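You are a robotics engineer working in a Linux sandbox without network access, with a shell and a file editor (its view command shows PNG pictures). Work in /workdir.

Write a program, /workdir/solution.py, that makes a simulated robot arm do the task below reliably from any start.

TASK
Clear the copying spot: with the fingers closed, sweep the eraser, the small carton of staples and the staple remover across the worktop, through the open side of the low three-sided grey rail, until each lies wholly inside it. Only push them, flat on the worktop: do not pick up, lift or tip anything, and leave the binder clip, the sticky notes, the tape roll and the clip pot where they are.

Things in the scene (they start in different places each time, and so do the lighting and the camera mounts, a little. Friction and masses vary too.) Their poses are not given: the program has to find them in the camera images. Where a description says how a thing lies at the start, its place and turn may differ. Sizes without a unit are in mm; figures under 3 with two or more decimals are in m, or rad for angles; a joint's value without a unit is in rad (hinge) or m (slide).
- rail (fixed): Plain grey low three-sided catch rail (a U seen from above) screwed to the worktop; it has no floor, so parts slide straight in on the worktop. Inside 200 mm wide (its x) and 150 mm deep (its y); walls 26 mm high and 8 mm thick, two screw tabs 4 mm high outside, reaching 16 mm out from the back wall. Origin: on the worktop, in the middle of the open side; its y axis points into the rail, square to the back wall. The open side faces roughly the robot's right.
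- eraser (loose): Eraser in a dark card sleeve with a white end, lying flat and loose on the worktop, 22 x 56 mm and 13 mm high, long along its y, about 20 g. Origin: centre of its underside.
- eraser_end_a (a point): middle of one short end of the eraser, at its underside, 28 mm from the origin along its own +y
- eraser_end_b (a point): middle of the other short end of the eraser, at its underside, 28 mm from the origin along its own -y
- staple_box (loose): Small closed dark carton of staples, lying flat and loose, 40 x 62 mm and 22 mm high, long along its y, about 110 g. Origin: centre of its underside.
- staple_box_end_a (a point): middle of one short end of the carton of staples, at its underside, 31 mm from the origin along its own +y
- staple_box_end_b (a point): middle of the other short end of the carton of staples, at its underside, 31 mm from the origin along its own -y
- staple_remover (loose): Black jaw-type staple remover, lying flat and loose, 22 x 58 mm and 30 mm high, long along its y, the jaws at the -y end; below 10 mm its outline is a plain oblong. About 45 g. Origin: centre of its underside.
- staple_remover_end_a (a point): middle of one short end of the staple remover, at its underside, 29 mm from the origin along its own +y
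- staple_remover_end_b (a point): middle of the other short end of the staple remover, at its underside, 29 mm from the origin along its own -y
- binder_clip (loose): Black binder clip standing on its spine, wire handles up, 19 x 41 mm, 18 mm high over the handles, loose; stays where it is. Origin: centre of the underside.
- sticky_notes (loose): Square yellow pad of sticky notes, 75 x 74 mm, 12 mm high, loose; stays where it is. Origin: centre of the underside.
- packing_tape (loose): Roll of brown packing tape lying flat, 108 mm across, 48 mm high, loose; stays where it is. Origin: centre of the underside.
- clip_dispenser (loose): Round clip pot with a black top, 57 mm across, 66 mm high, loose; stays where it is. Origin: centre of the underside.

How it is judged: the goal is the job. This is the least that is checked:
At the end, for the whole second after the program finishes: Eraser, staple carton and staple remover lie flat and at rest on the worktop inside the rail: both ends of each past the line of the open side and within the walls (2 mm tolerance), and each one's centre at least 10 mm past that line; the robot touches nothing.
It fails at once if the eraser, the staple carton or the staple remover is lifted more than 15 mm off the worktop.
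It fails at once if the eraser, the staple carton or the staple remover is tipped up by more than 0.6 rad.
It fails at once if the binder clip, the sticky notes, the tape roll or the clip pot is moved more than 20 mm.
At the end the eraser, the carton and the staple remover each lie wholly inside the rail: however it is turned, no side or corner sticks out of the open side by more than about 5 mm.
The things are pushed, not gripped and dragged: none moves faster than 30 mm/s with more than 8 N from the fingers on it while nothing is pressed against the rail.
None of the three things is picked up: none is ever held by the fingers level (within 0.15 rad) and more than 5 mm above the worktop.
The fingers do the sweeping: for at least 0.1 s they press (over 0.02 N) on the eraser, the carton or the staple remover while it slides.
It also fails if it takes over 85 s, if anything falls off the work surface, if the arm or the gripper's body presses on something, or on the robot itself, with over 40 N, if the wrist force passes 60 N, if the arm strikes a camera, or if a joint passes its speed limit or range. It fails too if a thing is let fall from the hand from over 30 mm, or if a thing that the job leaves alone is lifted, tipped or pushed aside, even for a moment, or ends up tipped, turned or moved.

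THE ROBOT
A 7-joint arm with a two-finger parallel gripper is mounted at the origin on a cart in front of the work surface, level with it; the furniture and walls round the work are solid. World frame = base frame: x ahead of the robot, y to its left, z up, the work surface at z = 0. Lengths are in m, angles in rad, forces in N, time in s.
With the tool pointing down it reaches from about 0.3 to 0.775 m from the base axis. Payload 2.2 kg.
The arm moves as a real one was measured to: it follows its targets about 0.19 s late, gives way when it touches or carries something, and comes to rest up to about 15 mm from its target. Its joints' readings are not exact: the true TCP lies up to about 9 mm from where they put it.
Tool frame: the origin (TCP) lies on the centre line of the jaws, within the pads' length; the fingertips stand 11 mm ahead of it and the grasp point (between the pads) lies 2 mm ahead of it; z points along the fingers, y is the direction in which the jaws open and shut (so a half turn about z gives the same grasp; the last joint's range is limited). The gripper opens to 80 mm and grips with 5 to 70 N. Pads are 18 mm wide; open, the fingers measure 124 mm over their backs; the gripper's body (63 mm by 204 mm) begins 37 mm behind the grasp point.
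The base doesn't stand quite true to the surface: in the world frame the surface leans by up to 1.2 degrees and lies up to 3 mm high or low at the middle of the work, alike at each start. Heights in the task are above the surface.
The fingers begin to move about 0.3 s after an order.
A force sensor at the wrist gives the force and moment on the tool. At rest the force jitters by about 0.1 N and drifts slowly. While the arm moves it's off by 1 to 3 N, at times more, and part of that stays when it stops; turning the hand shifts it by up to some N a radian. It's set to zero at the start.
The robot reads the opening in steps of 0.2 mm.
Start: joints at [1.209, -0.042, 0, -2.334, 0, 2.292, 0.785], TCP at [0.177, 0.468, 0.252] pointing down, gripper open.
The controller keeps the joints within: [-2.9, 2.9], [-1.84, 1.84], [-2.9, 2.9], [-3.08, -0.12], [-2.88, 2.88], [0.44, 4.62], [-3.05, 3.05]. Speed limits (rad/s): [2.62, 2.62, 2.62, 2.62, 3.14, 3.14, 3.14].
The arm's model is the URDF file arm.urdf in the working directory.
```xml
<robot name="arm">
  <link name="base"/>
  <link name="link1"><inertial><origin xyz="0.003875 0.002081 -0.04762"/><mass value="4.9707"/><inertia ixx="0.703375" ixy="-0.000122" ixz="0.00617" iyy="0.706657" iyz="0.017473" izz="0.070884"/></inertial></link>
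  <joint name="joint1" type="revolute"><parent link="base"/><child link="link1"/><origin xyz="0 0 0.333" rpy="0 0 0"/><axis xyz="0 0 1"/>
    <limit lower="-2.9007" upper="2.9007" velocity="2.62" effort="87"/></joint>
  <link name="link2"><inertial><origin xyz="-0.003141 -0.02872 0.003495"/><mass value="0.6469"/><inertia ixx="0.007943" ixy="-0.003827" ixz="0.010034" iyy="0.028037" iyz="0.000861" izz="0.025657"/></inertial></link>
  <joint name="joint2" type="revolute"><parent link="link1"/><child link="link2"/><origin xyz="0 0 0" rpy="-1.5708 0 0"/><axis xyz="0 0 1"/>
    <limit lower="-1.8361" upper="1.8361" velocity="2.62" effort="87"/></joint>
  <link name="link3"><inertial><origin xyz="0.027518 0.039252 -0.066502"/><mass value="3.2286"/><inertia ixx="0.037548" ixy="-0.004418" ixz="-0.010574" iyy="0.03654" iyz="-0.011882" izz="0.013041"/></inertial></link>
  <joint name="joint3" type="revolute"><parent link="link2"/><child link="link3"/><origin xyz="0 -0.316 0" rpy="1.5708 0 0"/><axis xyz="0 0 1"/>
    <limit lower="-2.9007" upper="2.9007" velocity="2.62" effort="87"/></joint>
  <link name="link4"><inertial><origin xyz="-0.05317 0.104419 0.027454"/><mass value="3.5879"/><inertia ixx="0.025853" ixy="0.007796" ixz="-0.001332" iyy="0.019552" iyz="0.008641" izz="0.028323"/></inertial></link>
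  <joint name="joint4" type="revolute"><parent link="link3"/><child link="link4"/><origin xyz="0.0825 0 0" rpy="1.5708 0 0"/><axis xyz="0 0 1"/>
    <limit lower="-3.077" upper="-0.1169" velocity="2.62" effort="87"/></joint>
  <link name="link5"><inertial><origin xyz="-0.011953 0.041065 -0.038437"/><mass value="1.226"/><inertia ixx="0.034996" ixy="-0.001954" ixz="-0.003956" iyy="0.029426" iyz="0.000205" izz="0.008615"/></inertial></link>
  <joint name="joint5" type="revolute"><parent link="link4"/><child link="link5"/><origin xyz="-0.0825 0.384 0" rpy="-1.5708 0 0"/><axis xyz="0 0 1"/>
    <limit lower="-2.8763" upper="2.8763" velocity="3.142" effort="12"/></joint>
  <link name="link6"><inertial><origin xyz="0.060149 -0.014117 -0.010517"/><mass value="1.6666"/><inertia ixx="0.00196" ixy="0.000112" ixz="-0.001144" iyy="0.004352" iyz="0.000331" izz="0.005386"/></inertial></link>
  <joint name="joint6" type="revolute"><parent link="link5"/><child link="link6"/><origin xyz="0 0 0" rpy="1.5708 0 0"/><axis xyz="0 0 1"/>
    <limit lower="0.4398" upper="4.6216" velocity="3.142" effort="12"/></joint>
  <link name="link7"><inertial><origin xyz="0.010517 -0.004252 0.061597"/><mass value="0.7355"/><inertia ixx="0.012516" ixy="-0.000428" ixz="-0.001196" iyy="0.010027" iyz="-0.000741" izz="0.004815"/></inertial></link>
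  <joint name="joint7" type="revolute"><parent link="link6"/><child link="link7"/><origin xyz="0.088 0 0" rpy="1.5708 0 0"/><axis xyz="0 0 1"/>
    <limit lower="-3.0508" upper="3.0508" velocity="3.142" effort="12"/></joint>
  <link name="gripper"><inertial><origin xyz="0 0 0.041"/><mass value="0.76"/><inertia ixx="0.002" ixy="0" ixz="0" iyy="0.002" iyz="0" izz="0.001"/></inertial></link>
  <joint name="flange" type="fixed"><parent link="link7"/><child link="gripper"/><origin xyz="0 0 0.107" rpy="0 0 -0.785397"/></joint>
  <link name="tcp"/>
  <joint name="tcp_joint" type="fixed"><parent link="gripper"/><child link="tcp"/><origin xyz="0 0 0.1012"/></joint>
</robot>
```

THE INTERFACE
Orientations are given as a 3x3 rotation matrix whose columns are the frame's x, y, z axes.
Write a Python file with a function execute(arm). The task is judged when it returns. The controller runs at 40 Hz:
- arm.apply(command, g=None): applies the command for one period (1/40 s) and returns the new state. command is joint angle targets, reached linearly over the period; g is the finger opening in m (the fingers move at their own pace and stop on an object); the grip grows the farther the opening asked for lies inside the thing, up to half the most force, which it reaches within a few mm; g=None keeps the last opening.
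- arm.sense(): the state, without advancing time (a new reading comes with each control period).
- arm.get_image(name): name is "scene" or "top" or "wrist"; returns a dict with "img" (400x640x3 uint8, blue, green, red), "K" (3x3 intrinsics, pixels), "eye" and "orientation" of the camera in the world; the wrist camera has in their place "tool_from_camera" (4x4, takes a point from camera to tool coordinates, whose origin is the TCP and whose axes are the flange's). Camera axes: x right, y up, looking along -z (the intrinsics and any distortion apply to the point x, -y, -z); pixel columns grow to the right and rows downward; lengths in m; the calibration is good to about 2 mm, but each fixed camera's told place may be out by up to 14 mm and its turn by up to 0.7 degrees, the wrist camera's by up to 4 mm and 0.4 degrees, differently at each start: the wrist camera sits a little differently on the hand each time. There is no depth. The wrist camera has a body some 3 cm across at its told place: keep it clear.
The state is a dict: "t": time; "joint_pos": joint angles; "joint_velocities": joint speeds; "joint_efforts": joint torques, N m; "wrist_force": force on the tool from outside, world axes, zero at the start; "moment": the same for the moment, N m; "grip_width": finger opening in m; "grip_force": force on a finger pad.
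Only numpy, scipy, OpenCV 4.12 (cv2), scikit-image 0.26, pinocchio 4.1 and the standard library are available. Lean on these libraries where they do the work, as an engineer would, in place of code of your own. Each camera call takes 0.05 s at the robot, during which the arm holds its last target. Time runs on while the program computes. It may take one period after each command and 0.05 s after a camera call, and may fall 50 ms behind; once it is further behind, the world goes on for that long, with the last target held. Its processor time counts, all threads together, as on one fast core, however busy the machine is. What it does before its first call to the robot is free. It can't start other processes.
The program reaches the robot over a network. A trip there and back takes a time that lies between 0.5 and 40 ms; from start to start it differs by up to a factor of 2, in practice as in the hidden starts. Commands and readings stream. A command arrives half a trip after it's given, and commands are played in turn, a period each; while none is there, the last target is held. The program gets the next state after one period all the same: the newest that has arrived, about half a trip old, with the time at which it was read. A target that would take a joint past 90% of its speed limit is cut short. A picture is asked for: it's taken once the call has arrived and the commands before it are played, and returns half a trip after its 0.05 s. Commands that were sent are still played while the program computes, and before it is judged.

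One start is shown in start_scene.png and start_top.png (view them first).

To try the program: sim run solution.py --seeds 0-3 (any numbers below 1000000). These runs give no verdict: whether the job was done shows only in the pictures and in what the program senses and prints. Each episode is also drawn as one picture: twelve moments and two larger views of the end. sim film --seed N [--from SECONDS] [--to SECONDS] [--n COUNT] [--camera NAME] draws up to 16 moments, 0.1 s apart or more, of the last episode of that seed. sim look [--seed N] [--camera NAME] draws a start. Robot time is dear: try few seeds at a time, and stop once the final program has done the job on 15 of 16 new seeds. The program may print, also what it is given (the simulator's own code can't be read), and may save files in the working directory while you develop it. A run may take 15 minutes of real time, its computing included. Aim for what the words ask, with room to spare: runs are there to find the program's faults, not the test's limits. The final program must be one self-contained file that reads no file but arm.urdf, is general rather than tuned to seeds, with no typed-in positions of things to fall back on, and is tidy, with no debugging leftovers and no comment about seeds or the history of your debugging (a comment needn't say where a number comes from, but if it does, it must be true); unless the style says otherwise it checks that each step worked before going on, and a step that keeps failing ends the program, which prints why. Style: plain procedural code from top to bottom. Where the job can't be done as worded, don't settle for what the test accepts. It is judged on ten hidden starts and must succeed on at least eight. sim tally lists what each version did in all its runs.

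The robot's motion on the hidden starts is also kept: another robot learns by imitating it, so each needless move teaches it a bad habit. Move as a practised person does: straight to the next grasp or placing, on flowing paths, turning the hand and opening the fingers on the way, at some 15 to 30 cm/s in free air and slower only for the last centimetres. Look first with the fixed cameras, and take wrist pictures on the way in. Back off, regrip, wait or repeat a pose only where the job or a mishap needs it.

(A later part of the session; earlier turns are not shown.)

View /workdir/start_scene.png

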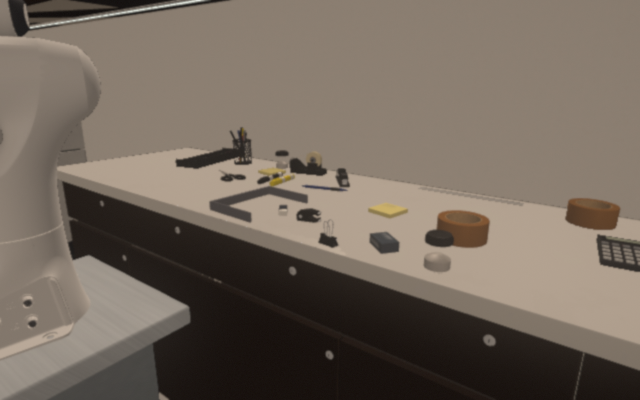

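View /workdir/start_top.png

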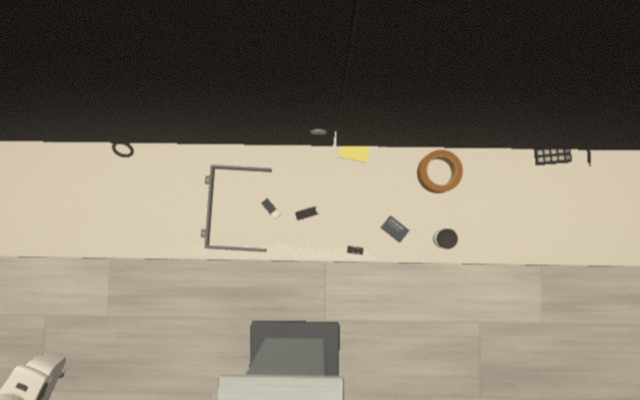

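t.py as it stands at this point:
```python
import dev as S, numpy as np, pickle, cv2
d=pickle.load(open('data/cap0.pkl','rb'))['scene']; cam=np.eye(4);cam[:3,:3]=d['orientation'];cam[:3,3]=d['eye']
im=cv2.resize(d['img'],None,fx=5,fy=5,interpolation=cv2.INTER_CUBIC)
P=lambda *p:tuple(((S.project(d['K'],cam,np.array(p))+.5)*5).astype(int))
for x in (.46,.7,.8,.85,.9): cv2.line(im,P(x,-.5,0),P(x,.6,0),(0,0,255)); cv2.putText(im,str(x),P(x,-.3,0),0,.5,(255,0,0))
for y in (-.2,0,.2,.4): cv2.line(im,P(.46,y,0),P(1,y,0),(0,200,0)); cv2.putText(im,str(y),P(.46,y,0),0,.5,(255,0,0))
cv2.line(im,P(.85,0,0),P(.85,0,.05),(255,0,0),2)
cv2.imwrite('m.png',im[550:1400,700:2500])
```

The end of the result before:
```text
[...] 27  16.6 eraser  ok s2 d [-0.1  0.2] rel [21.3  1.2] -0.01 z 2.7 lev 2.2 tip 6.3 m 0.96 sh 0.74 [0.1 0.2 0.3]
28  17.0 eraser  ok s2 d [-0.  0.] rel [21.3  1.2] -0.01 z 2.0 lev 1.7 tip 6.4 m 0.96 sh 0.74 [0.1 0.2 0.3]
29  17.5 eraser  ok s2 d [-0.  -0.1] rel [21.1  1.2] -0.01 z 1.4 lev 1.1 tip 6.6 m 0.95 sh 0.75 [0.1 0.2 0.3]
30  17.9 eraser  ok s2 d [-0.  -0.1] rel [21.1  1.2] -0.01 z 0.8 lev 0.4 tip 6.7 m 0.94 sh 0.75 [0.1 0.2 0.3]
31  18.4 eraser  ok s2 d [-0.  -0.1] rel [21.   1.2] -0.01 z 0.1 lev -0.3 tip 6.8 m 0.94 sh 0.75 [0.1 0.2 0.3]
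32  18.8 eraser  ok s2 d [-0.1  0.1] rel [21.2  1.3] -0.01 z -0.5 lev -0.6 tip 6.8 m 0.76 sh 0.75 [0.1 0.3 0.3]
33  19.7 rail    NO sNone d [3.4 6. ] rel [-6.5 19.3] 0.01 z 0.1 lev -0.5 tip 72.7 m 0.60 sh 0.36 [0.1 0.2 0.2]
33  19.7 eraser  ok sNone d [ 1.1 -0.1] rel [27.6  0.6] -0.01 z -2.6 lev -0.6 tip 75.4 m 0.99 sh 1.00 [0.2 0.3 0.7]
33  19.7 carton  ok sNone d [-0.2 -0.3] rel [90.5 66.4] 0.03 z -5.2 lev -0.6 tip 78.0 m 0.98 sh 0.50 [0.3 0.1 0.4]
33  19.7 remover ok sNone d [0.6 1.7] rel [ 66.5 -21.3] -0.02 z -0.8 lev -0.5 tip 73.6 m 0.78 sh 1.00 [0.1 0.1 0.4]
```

```bash
cd /workdir; cat > t.py <<'E'
import pickle,numpy as np,cv2,dev as S
np.set_printoptions(precision=4,suppress=True)
L=pickle.load(open('data/run1.pkl','rb')); X=L['x']; w=L['w']; p=w.others[0].pose
sc=[x for x in X if x[0]=='a']; d=sc[0][2]; cam=np.eye(4);cam[:3,:3]=d['orientation'];cam[:3,3]=d['eye']
c=S.project(d['K'],cam,np.array([p[0],p[1],.04])).astype(int); ims=[]
for x in sc:
    im=x[2]['img'][c[1]-45:c[1]+35,c[0]-45:c[0]+35]; ims.append(cv2.resize(im,None,fx=3.4,fy=3.4,interpolation=cv2.INTER_CUBIC))
    g=im.mean(2); m=(g<40)&(np.arange(80)>25); n,l,st,ce=cv2.connectedComponentsWithStats(np.uint8(m)); k=1+st[1:,4].argmax()
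    print(round((x[1][1]-p[1])*1e3,1),ce[k].round(2),st[k],x[3].round(1))
top=np.vstack([np.hstack(ims[:7]),np.hstack(ims[7:14])])
B=[]
for x in X:
    if x[0]!='a':
        v=L['pics'][x[1]][1]; g=v.grey; n,l,st,ce=cv2.connectedComponentsWithStats(np.uint8(g[:285]<.45*np.median(g))); q=S.project(v.K,v.camera,np.array([p[0],p[1],.07])); k=1+np.argmin(np.linalg.norm(ce[1:]-q,axis=1)+1e3*(st[1:,4]<500))
        px=cv2.convexHull(np.argwhere(l==k)[:,::-1].astype(np.float32))[:,0]; r=np.c_[(px-v.K[:2,2])/v.K[0,0]*[1,-1],-np.ones(len(px))]@v.camera[:3,:3].T
        P=v.camera[:3,3]+r*((.0685-v.camera[2,3])/r[:,2:]); ce_,rad=cv2.minEnclosingCircle(np.float32(P[:,:2])); print(x[0],np.array(ce_)-p[:2],rad); B.append(cv2.cvtColor(g,8))
B=np.hstack(B+[cv2.cvtColor(L['pics'][18][1].grey,8)])[:,:top.shape[1]]
cv2.imwrite('m.png',np.vstack([top,B]))
E
python3 t.py; sim film --seed 17 --from 9.6 --to 11.5 --n 4 --camera wrist
```

View /workdir/m.png

View /workdir/m2.png

```text
64.3 [41.   34.46] [ 28  27  26  15 290] [-0.2  0.1  0.1]
63.3 [40.9 34.4] [ 28  27  26  15 292] [0.1 0.2 0.1]
62.0 [41.03 34.52] [ 28  27  26  15 284] [-0.   0.1  0.4]
60.0 [41.   34.53] [ 28  27  26  15 286] [-0.2 -0.2  0.3]
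58.0 [41.   34.47] [ 28  27  26  15 288] [-0.1 -0.1  0.1]
56.0 [40.92 34.45] [ 28  27  26  15 291] [-0.3 -0.1  0.2]
54.0 [41.03 34.52] [ 28  27  26  15 287] [-0.1  0.   0.1]
52.0 [41.   34.49] [ 28  27  26  15 287] [-0.2 -0.1  0.2]
50.0 [40.97 34.49] [ 28  27  26  15 289] [-0.4 -0.2  0.1]
47.9 [41.16 34.58] [ 28  27  26  15 283] [-0.1 -0.   0.2]
45.9 [41.28 34.59] [ 28  27  26  15 279] [-0.1 -0.2  0. ]
43.9 [41.38 34.57] [ 29  27  25  15 279] [-0.3 -0.1  0.3]
41.9 [41.47 34.61] [ 29  27  25  15 275] [-0.3 -0.2  0.3]
60.5 [40.94 34.43] [ 28  27  26  15 292] [ 0.1  0.2 -0. ]
pot [-0.003  -0.0044] 0.025845550000667572
pot2 [-0.0029 -0.0043] 0.0257622841745615
picture: /workdir/pics/part_1_17.png
```

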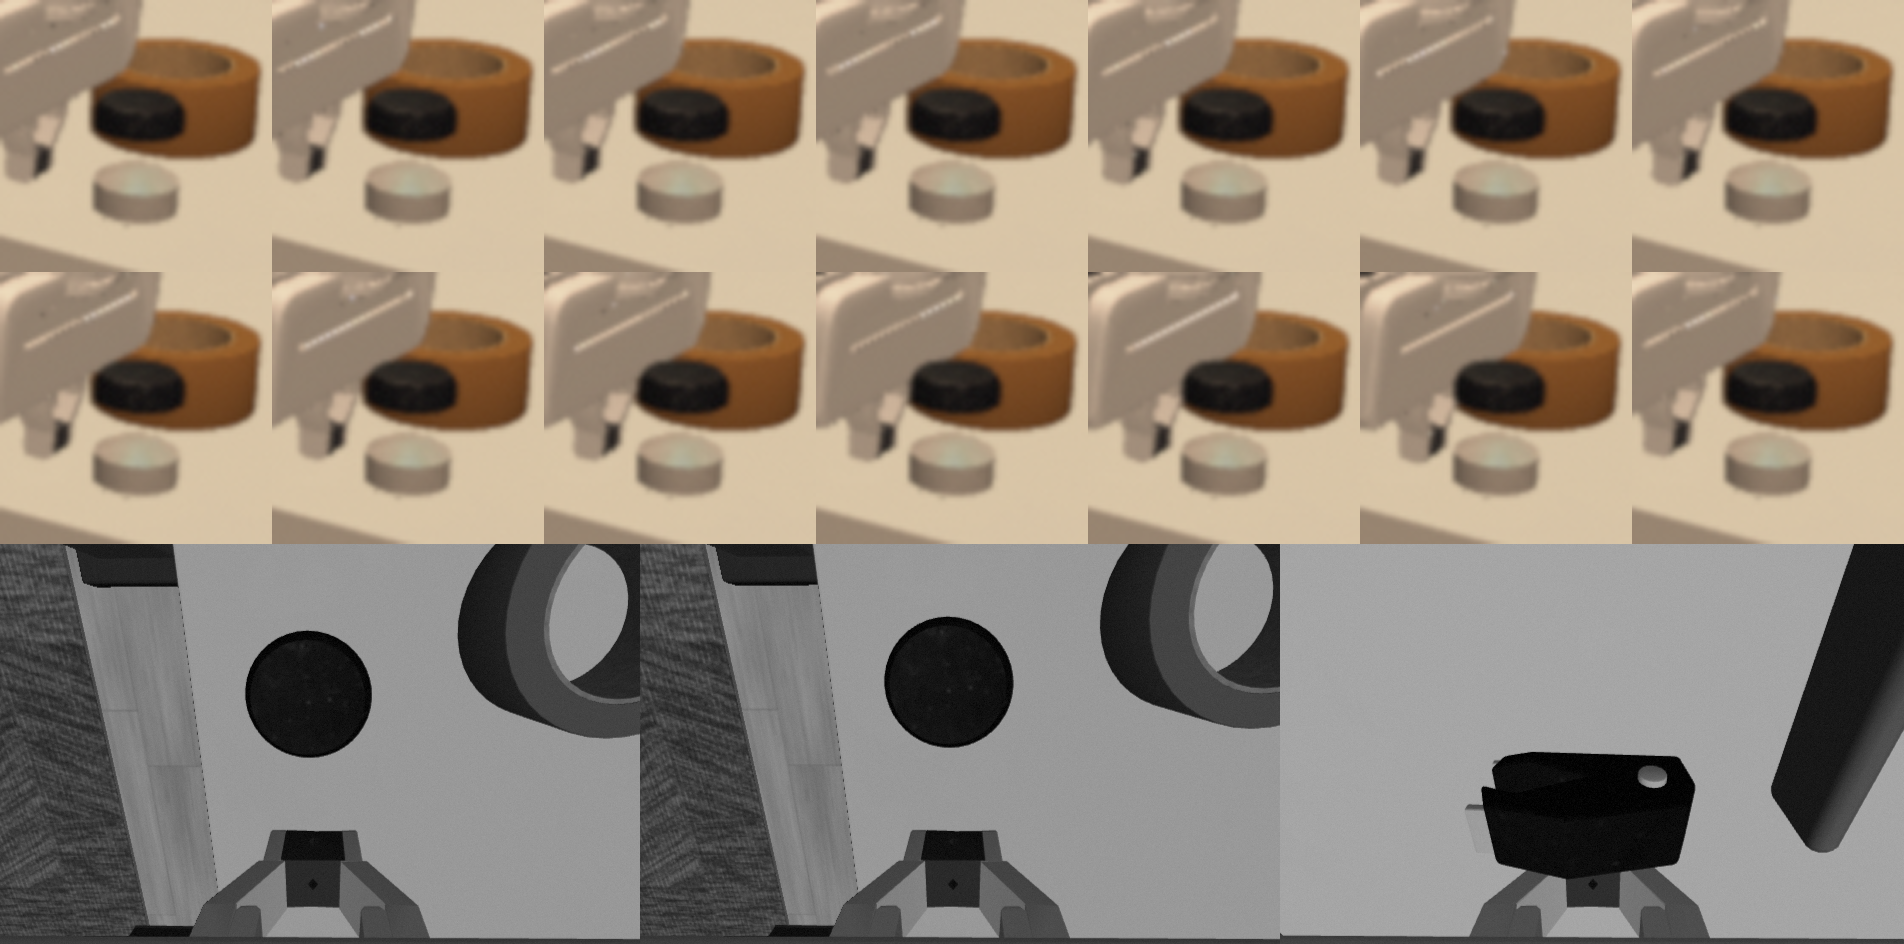

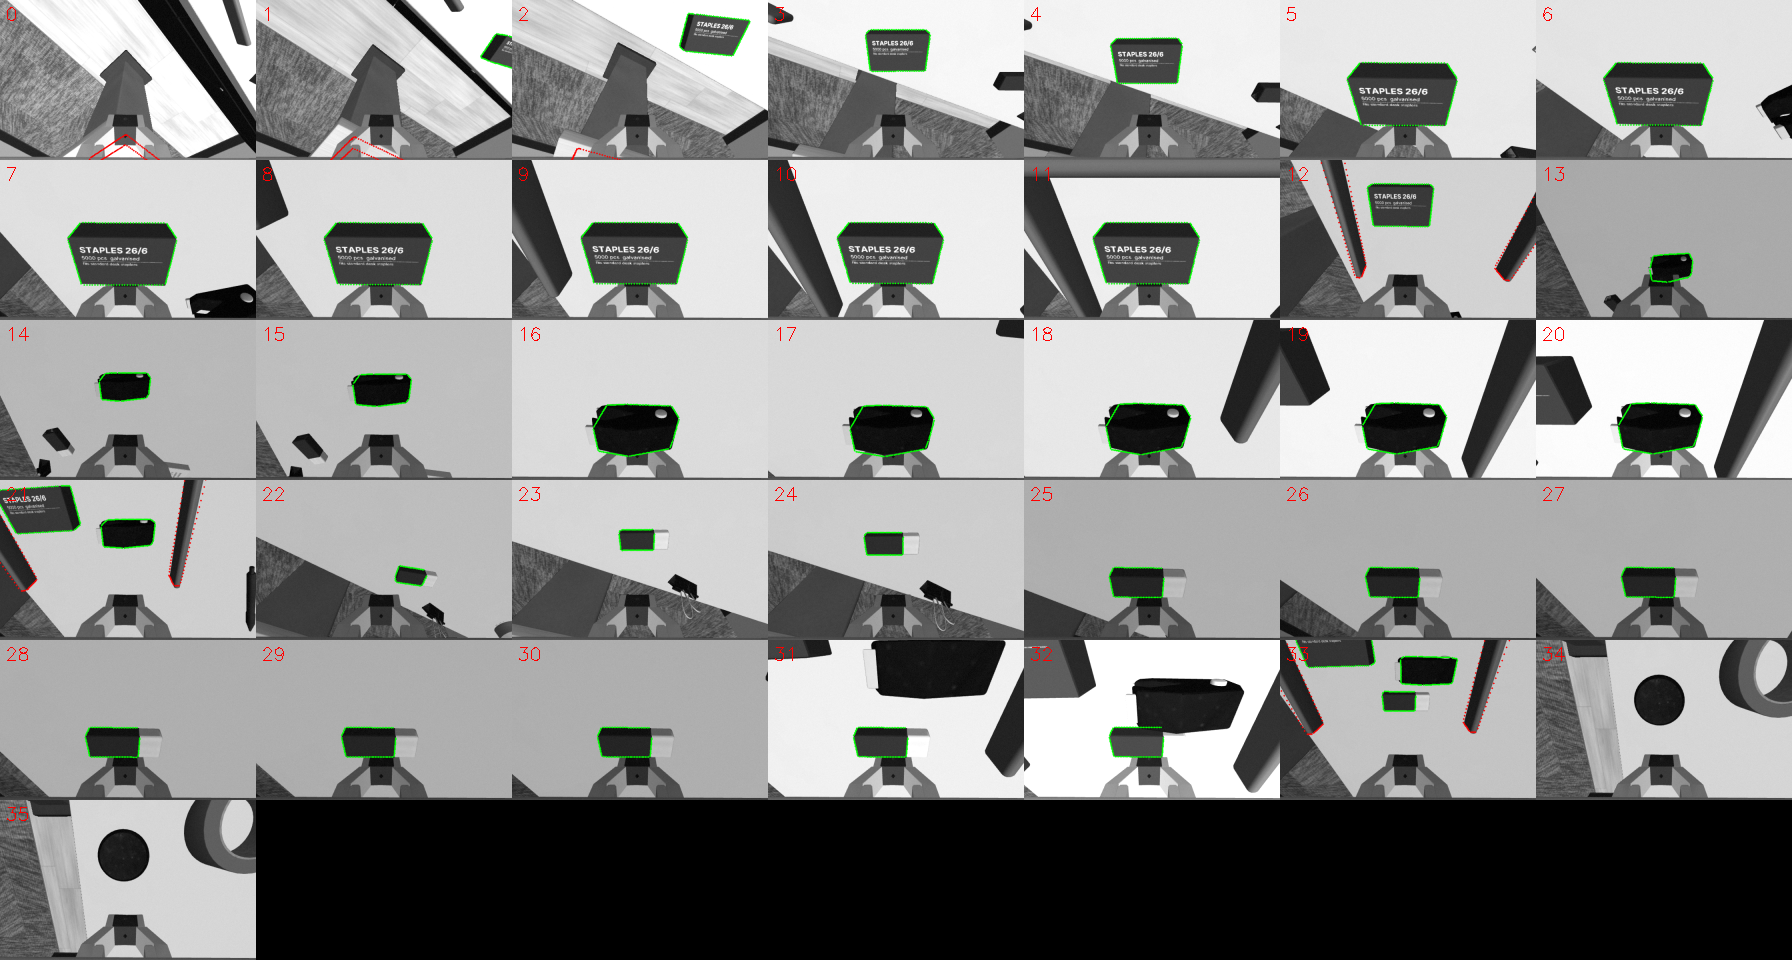

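```bash
cd /workdir; cat > t.py <<'E'
import pickle,numpy as np,cv2,dev as S
np.set_printoptions(precision=1,suppress=True)
def mk(h,r,b,e):
    sec=[(-.004+b,0),(.004-b,0),(.004,b+1e-4),(.004,h-r),(.004-.3*r,h-.3*r),(0,h),(-.004+.3*r,h-.3*r),(-.004,h-r),(-.004,b+1e-4)]
    side=lambda y:np.array([(x+(e if (x==0 and z>h-r) else 0),y+u,z) for x in(0,.156) for u,z in sec])
    return S.Record(solids=[side(.104),side(-.104),np.array([(.154+u,y,z) for y in(-.106,.106) for u,z in sec])],pale_end=False)
V=[]
for k,ids in((0,[0,1,2,11,22,35]),(1,[12,21,33])):
    L=pickle.load(open(f'data/run{k}.pkl','rb'))
    for i in ids:
        v=L['pics'][i][1]; v.grey=np.float32(v.grey); V.append((v,np.r_[L['w'].rail.pose,-.002]))
for a in[None,(.026,.004,0,0),(.026,.004,0,.003),(.026,.004,.001,.003),(.026,.004,.002,.003),(.026,.004,.003,.003),(.026,.003,.002,.002)]:
    sh=S.RAIL if a is None else mk(*a); F=[S.locate(v,sh,g,.012,.03) for v,g in V]; print(a,[round(float(f.match),2) for f in F]); print(np.array([(f.state-g)*1e3 for f,(v,g) in zip(F,V)]).T)
sh=mk(.026,.004,.002,.003); ims=[]
for v,g in V:
    f=S.locate(v,sh,g,.012,.03); im=cv2.cvtColor(np.uint8(255*(v.grey/255)**.6),8)
    for q in S.pixels_at(v,S.silhouette(v,sh,f.state)[0],f.state): cv2.circle(im,tuple(np.round(q).astype(int).tolist()),1,(0,0,255),-1)
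    ims.append(im)
cv2.imwrite('m.png',np.vstack([np.hstack(ims[i:i+3]) for i in(0,3,6)]))
E
python3 t.py
```

View /workdir/m.png

```text
None [0.7, 0.58, 0.66, 0.54, 0.51, 0.54, 0.57, 0.57, 0.6]
[[  0.    1.7  10.6   1.4  -0.7  -0.3   3.6   2.9   3.4]
 [  0.   -3.6  -4.9  -4.3  -5.2  -2.4   8.1   5.    6. ]
 [  0.1   9.   21.    0.9 -11.5  -9.1  -8.   -1.2  -0.2]
 [  7.9   5.3  -5.1   2.3  -0.4   2.1   4.    0.5   2.1]]
(0.026, 0.004, 0, 0) [0.73, 0.73, 0.77, 0.66, 0.57, 0.64, 0.65, 0.63, 0.64]
[[ -0.2   1.3   0.3   1.3   0.1  -0.2   3.5   3.    3.5]
 [ -0.   -3.8  -4.   -4.3  -5.7  -2.3   7.9   5.    6. ]
 [  0.3   9.6  -0.5   2.7  -4.6 -10.7  -4.6  -1.4  -0.3]
 [  8.    5.9   4.1   2.7  -0.    2.1   4.3   0.6   2.2]]
(0.026, 0.004, 0, 0.003) [0.73, 0.73, 0.78, 0.62, 0.59, 0.6, 0.65, 0.63, 0.63]
[[-0.1  1.2  0.3  1.3  0.1 -0.1  3.5  3.   3.5]
 [-0.  -3.8 -4.  -4.4 -5.7 -2.6  7.8  5.1  6. ]
 [ 0.5  9.  -0.4  2.6 -3.2 -8.  -3.9 -0.5  0.5]
 [ 8.   5.8  4.   2.8 -0.1  2.3  4.3  0.6  2.2]]
(0.026, 0.004, 0.001, 0.003) [0.81, 0.8, 0.74, 0.68, 0.64, 0.68, 0.73, 0.64, 0.7]
[[-0.4  1.1  4.7  1.3  0.5 -0.2  3.7  3.2  3.7]
 [-0.  -4.  -5.6 -4.4 -5.8 -2.4  7.4  5.2  5.9]
 [ 3.3  9.4 19.7  3.2 -0.2 -9.9 -0.5  0.5 -0.1]
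 [ 8.1  5.6  0.3  2.2 -0.8  1.7  3.9 -0.2  1.4]]
(0.026, 0.004, 0.002, 0.003) [0.86, 0.81, 0.82, 0.66, 0.64, 0.68, 0.73, 0.65, 0.67]
[[ -0.5   1.    0.4   1.3   0.7  -0.2   3.8   3.8   3.8]
 [  0.   -4.1  -3.9  -4.4  -5.9  -2.4   6.8   6.    5.9]
 [  5.5   9.   -0.5   2.5   1.  -10.2   3.5   5.8  -1.4]
 [  7.9   5.3   3.1   1.8  -1.5   1.4   3.4  -0.9   0.8]]
(0.026, 0.004, 0.003, 0.003) [0.86, 0.78, 0.72, 0.6, 0.61, 0.61, 0.66, 0.61, 0.6]
[[-0.8  0.8  0.4  1.2  0.7 -0.1  3.6  3.4  3.9]
 [-0.  -4.2 -4.  -4.4 -6.  -2.5  7.   4.9  5.8]
 [ 3.8  7.  -1.2  1.  -0.2 -8.8  2.6 -2.1 -2.8]
 [ 7.7  5.   2.6  1.4 -2.2  1.   2.7 -1.9 -0. ]]
(0.026, 0.003, 0.002, 0.002) [0.82, 0.8, 0.86, 0.68, 0.64, 0.69, 0.71, 0.66, 0.74]
[[ -0.4   1.2   0.3   1.4   0.5  -0.2   3.7   3.2   3.7]
 [  0.   -4.1  -3.9  -4.4  -5.8  -2.4   7.5   5.1   5.9]
 [  4.2  10.6  -0.4   3.3  -0.4 -10.4  -0.8   0.3  -0.5]
 [  7.5   5.    2.8   1.5  -1.9   0.9   3.1  -1.2   0.5]]
```

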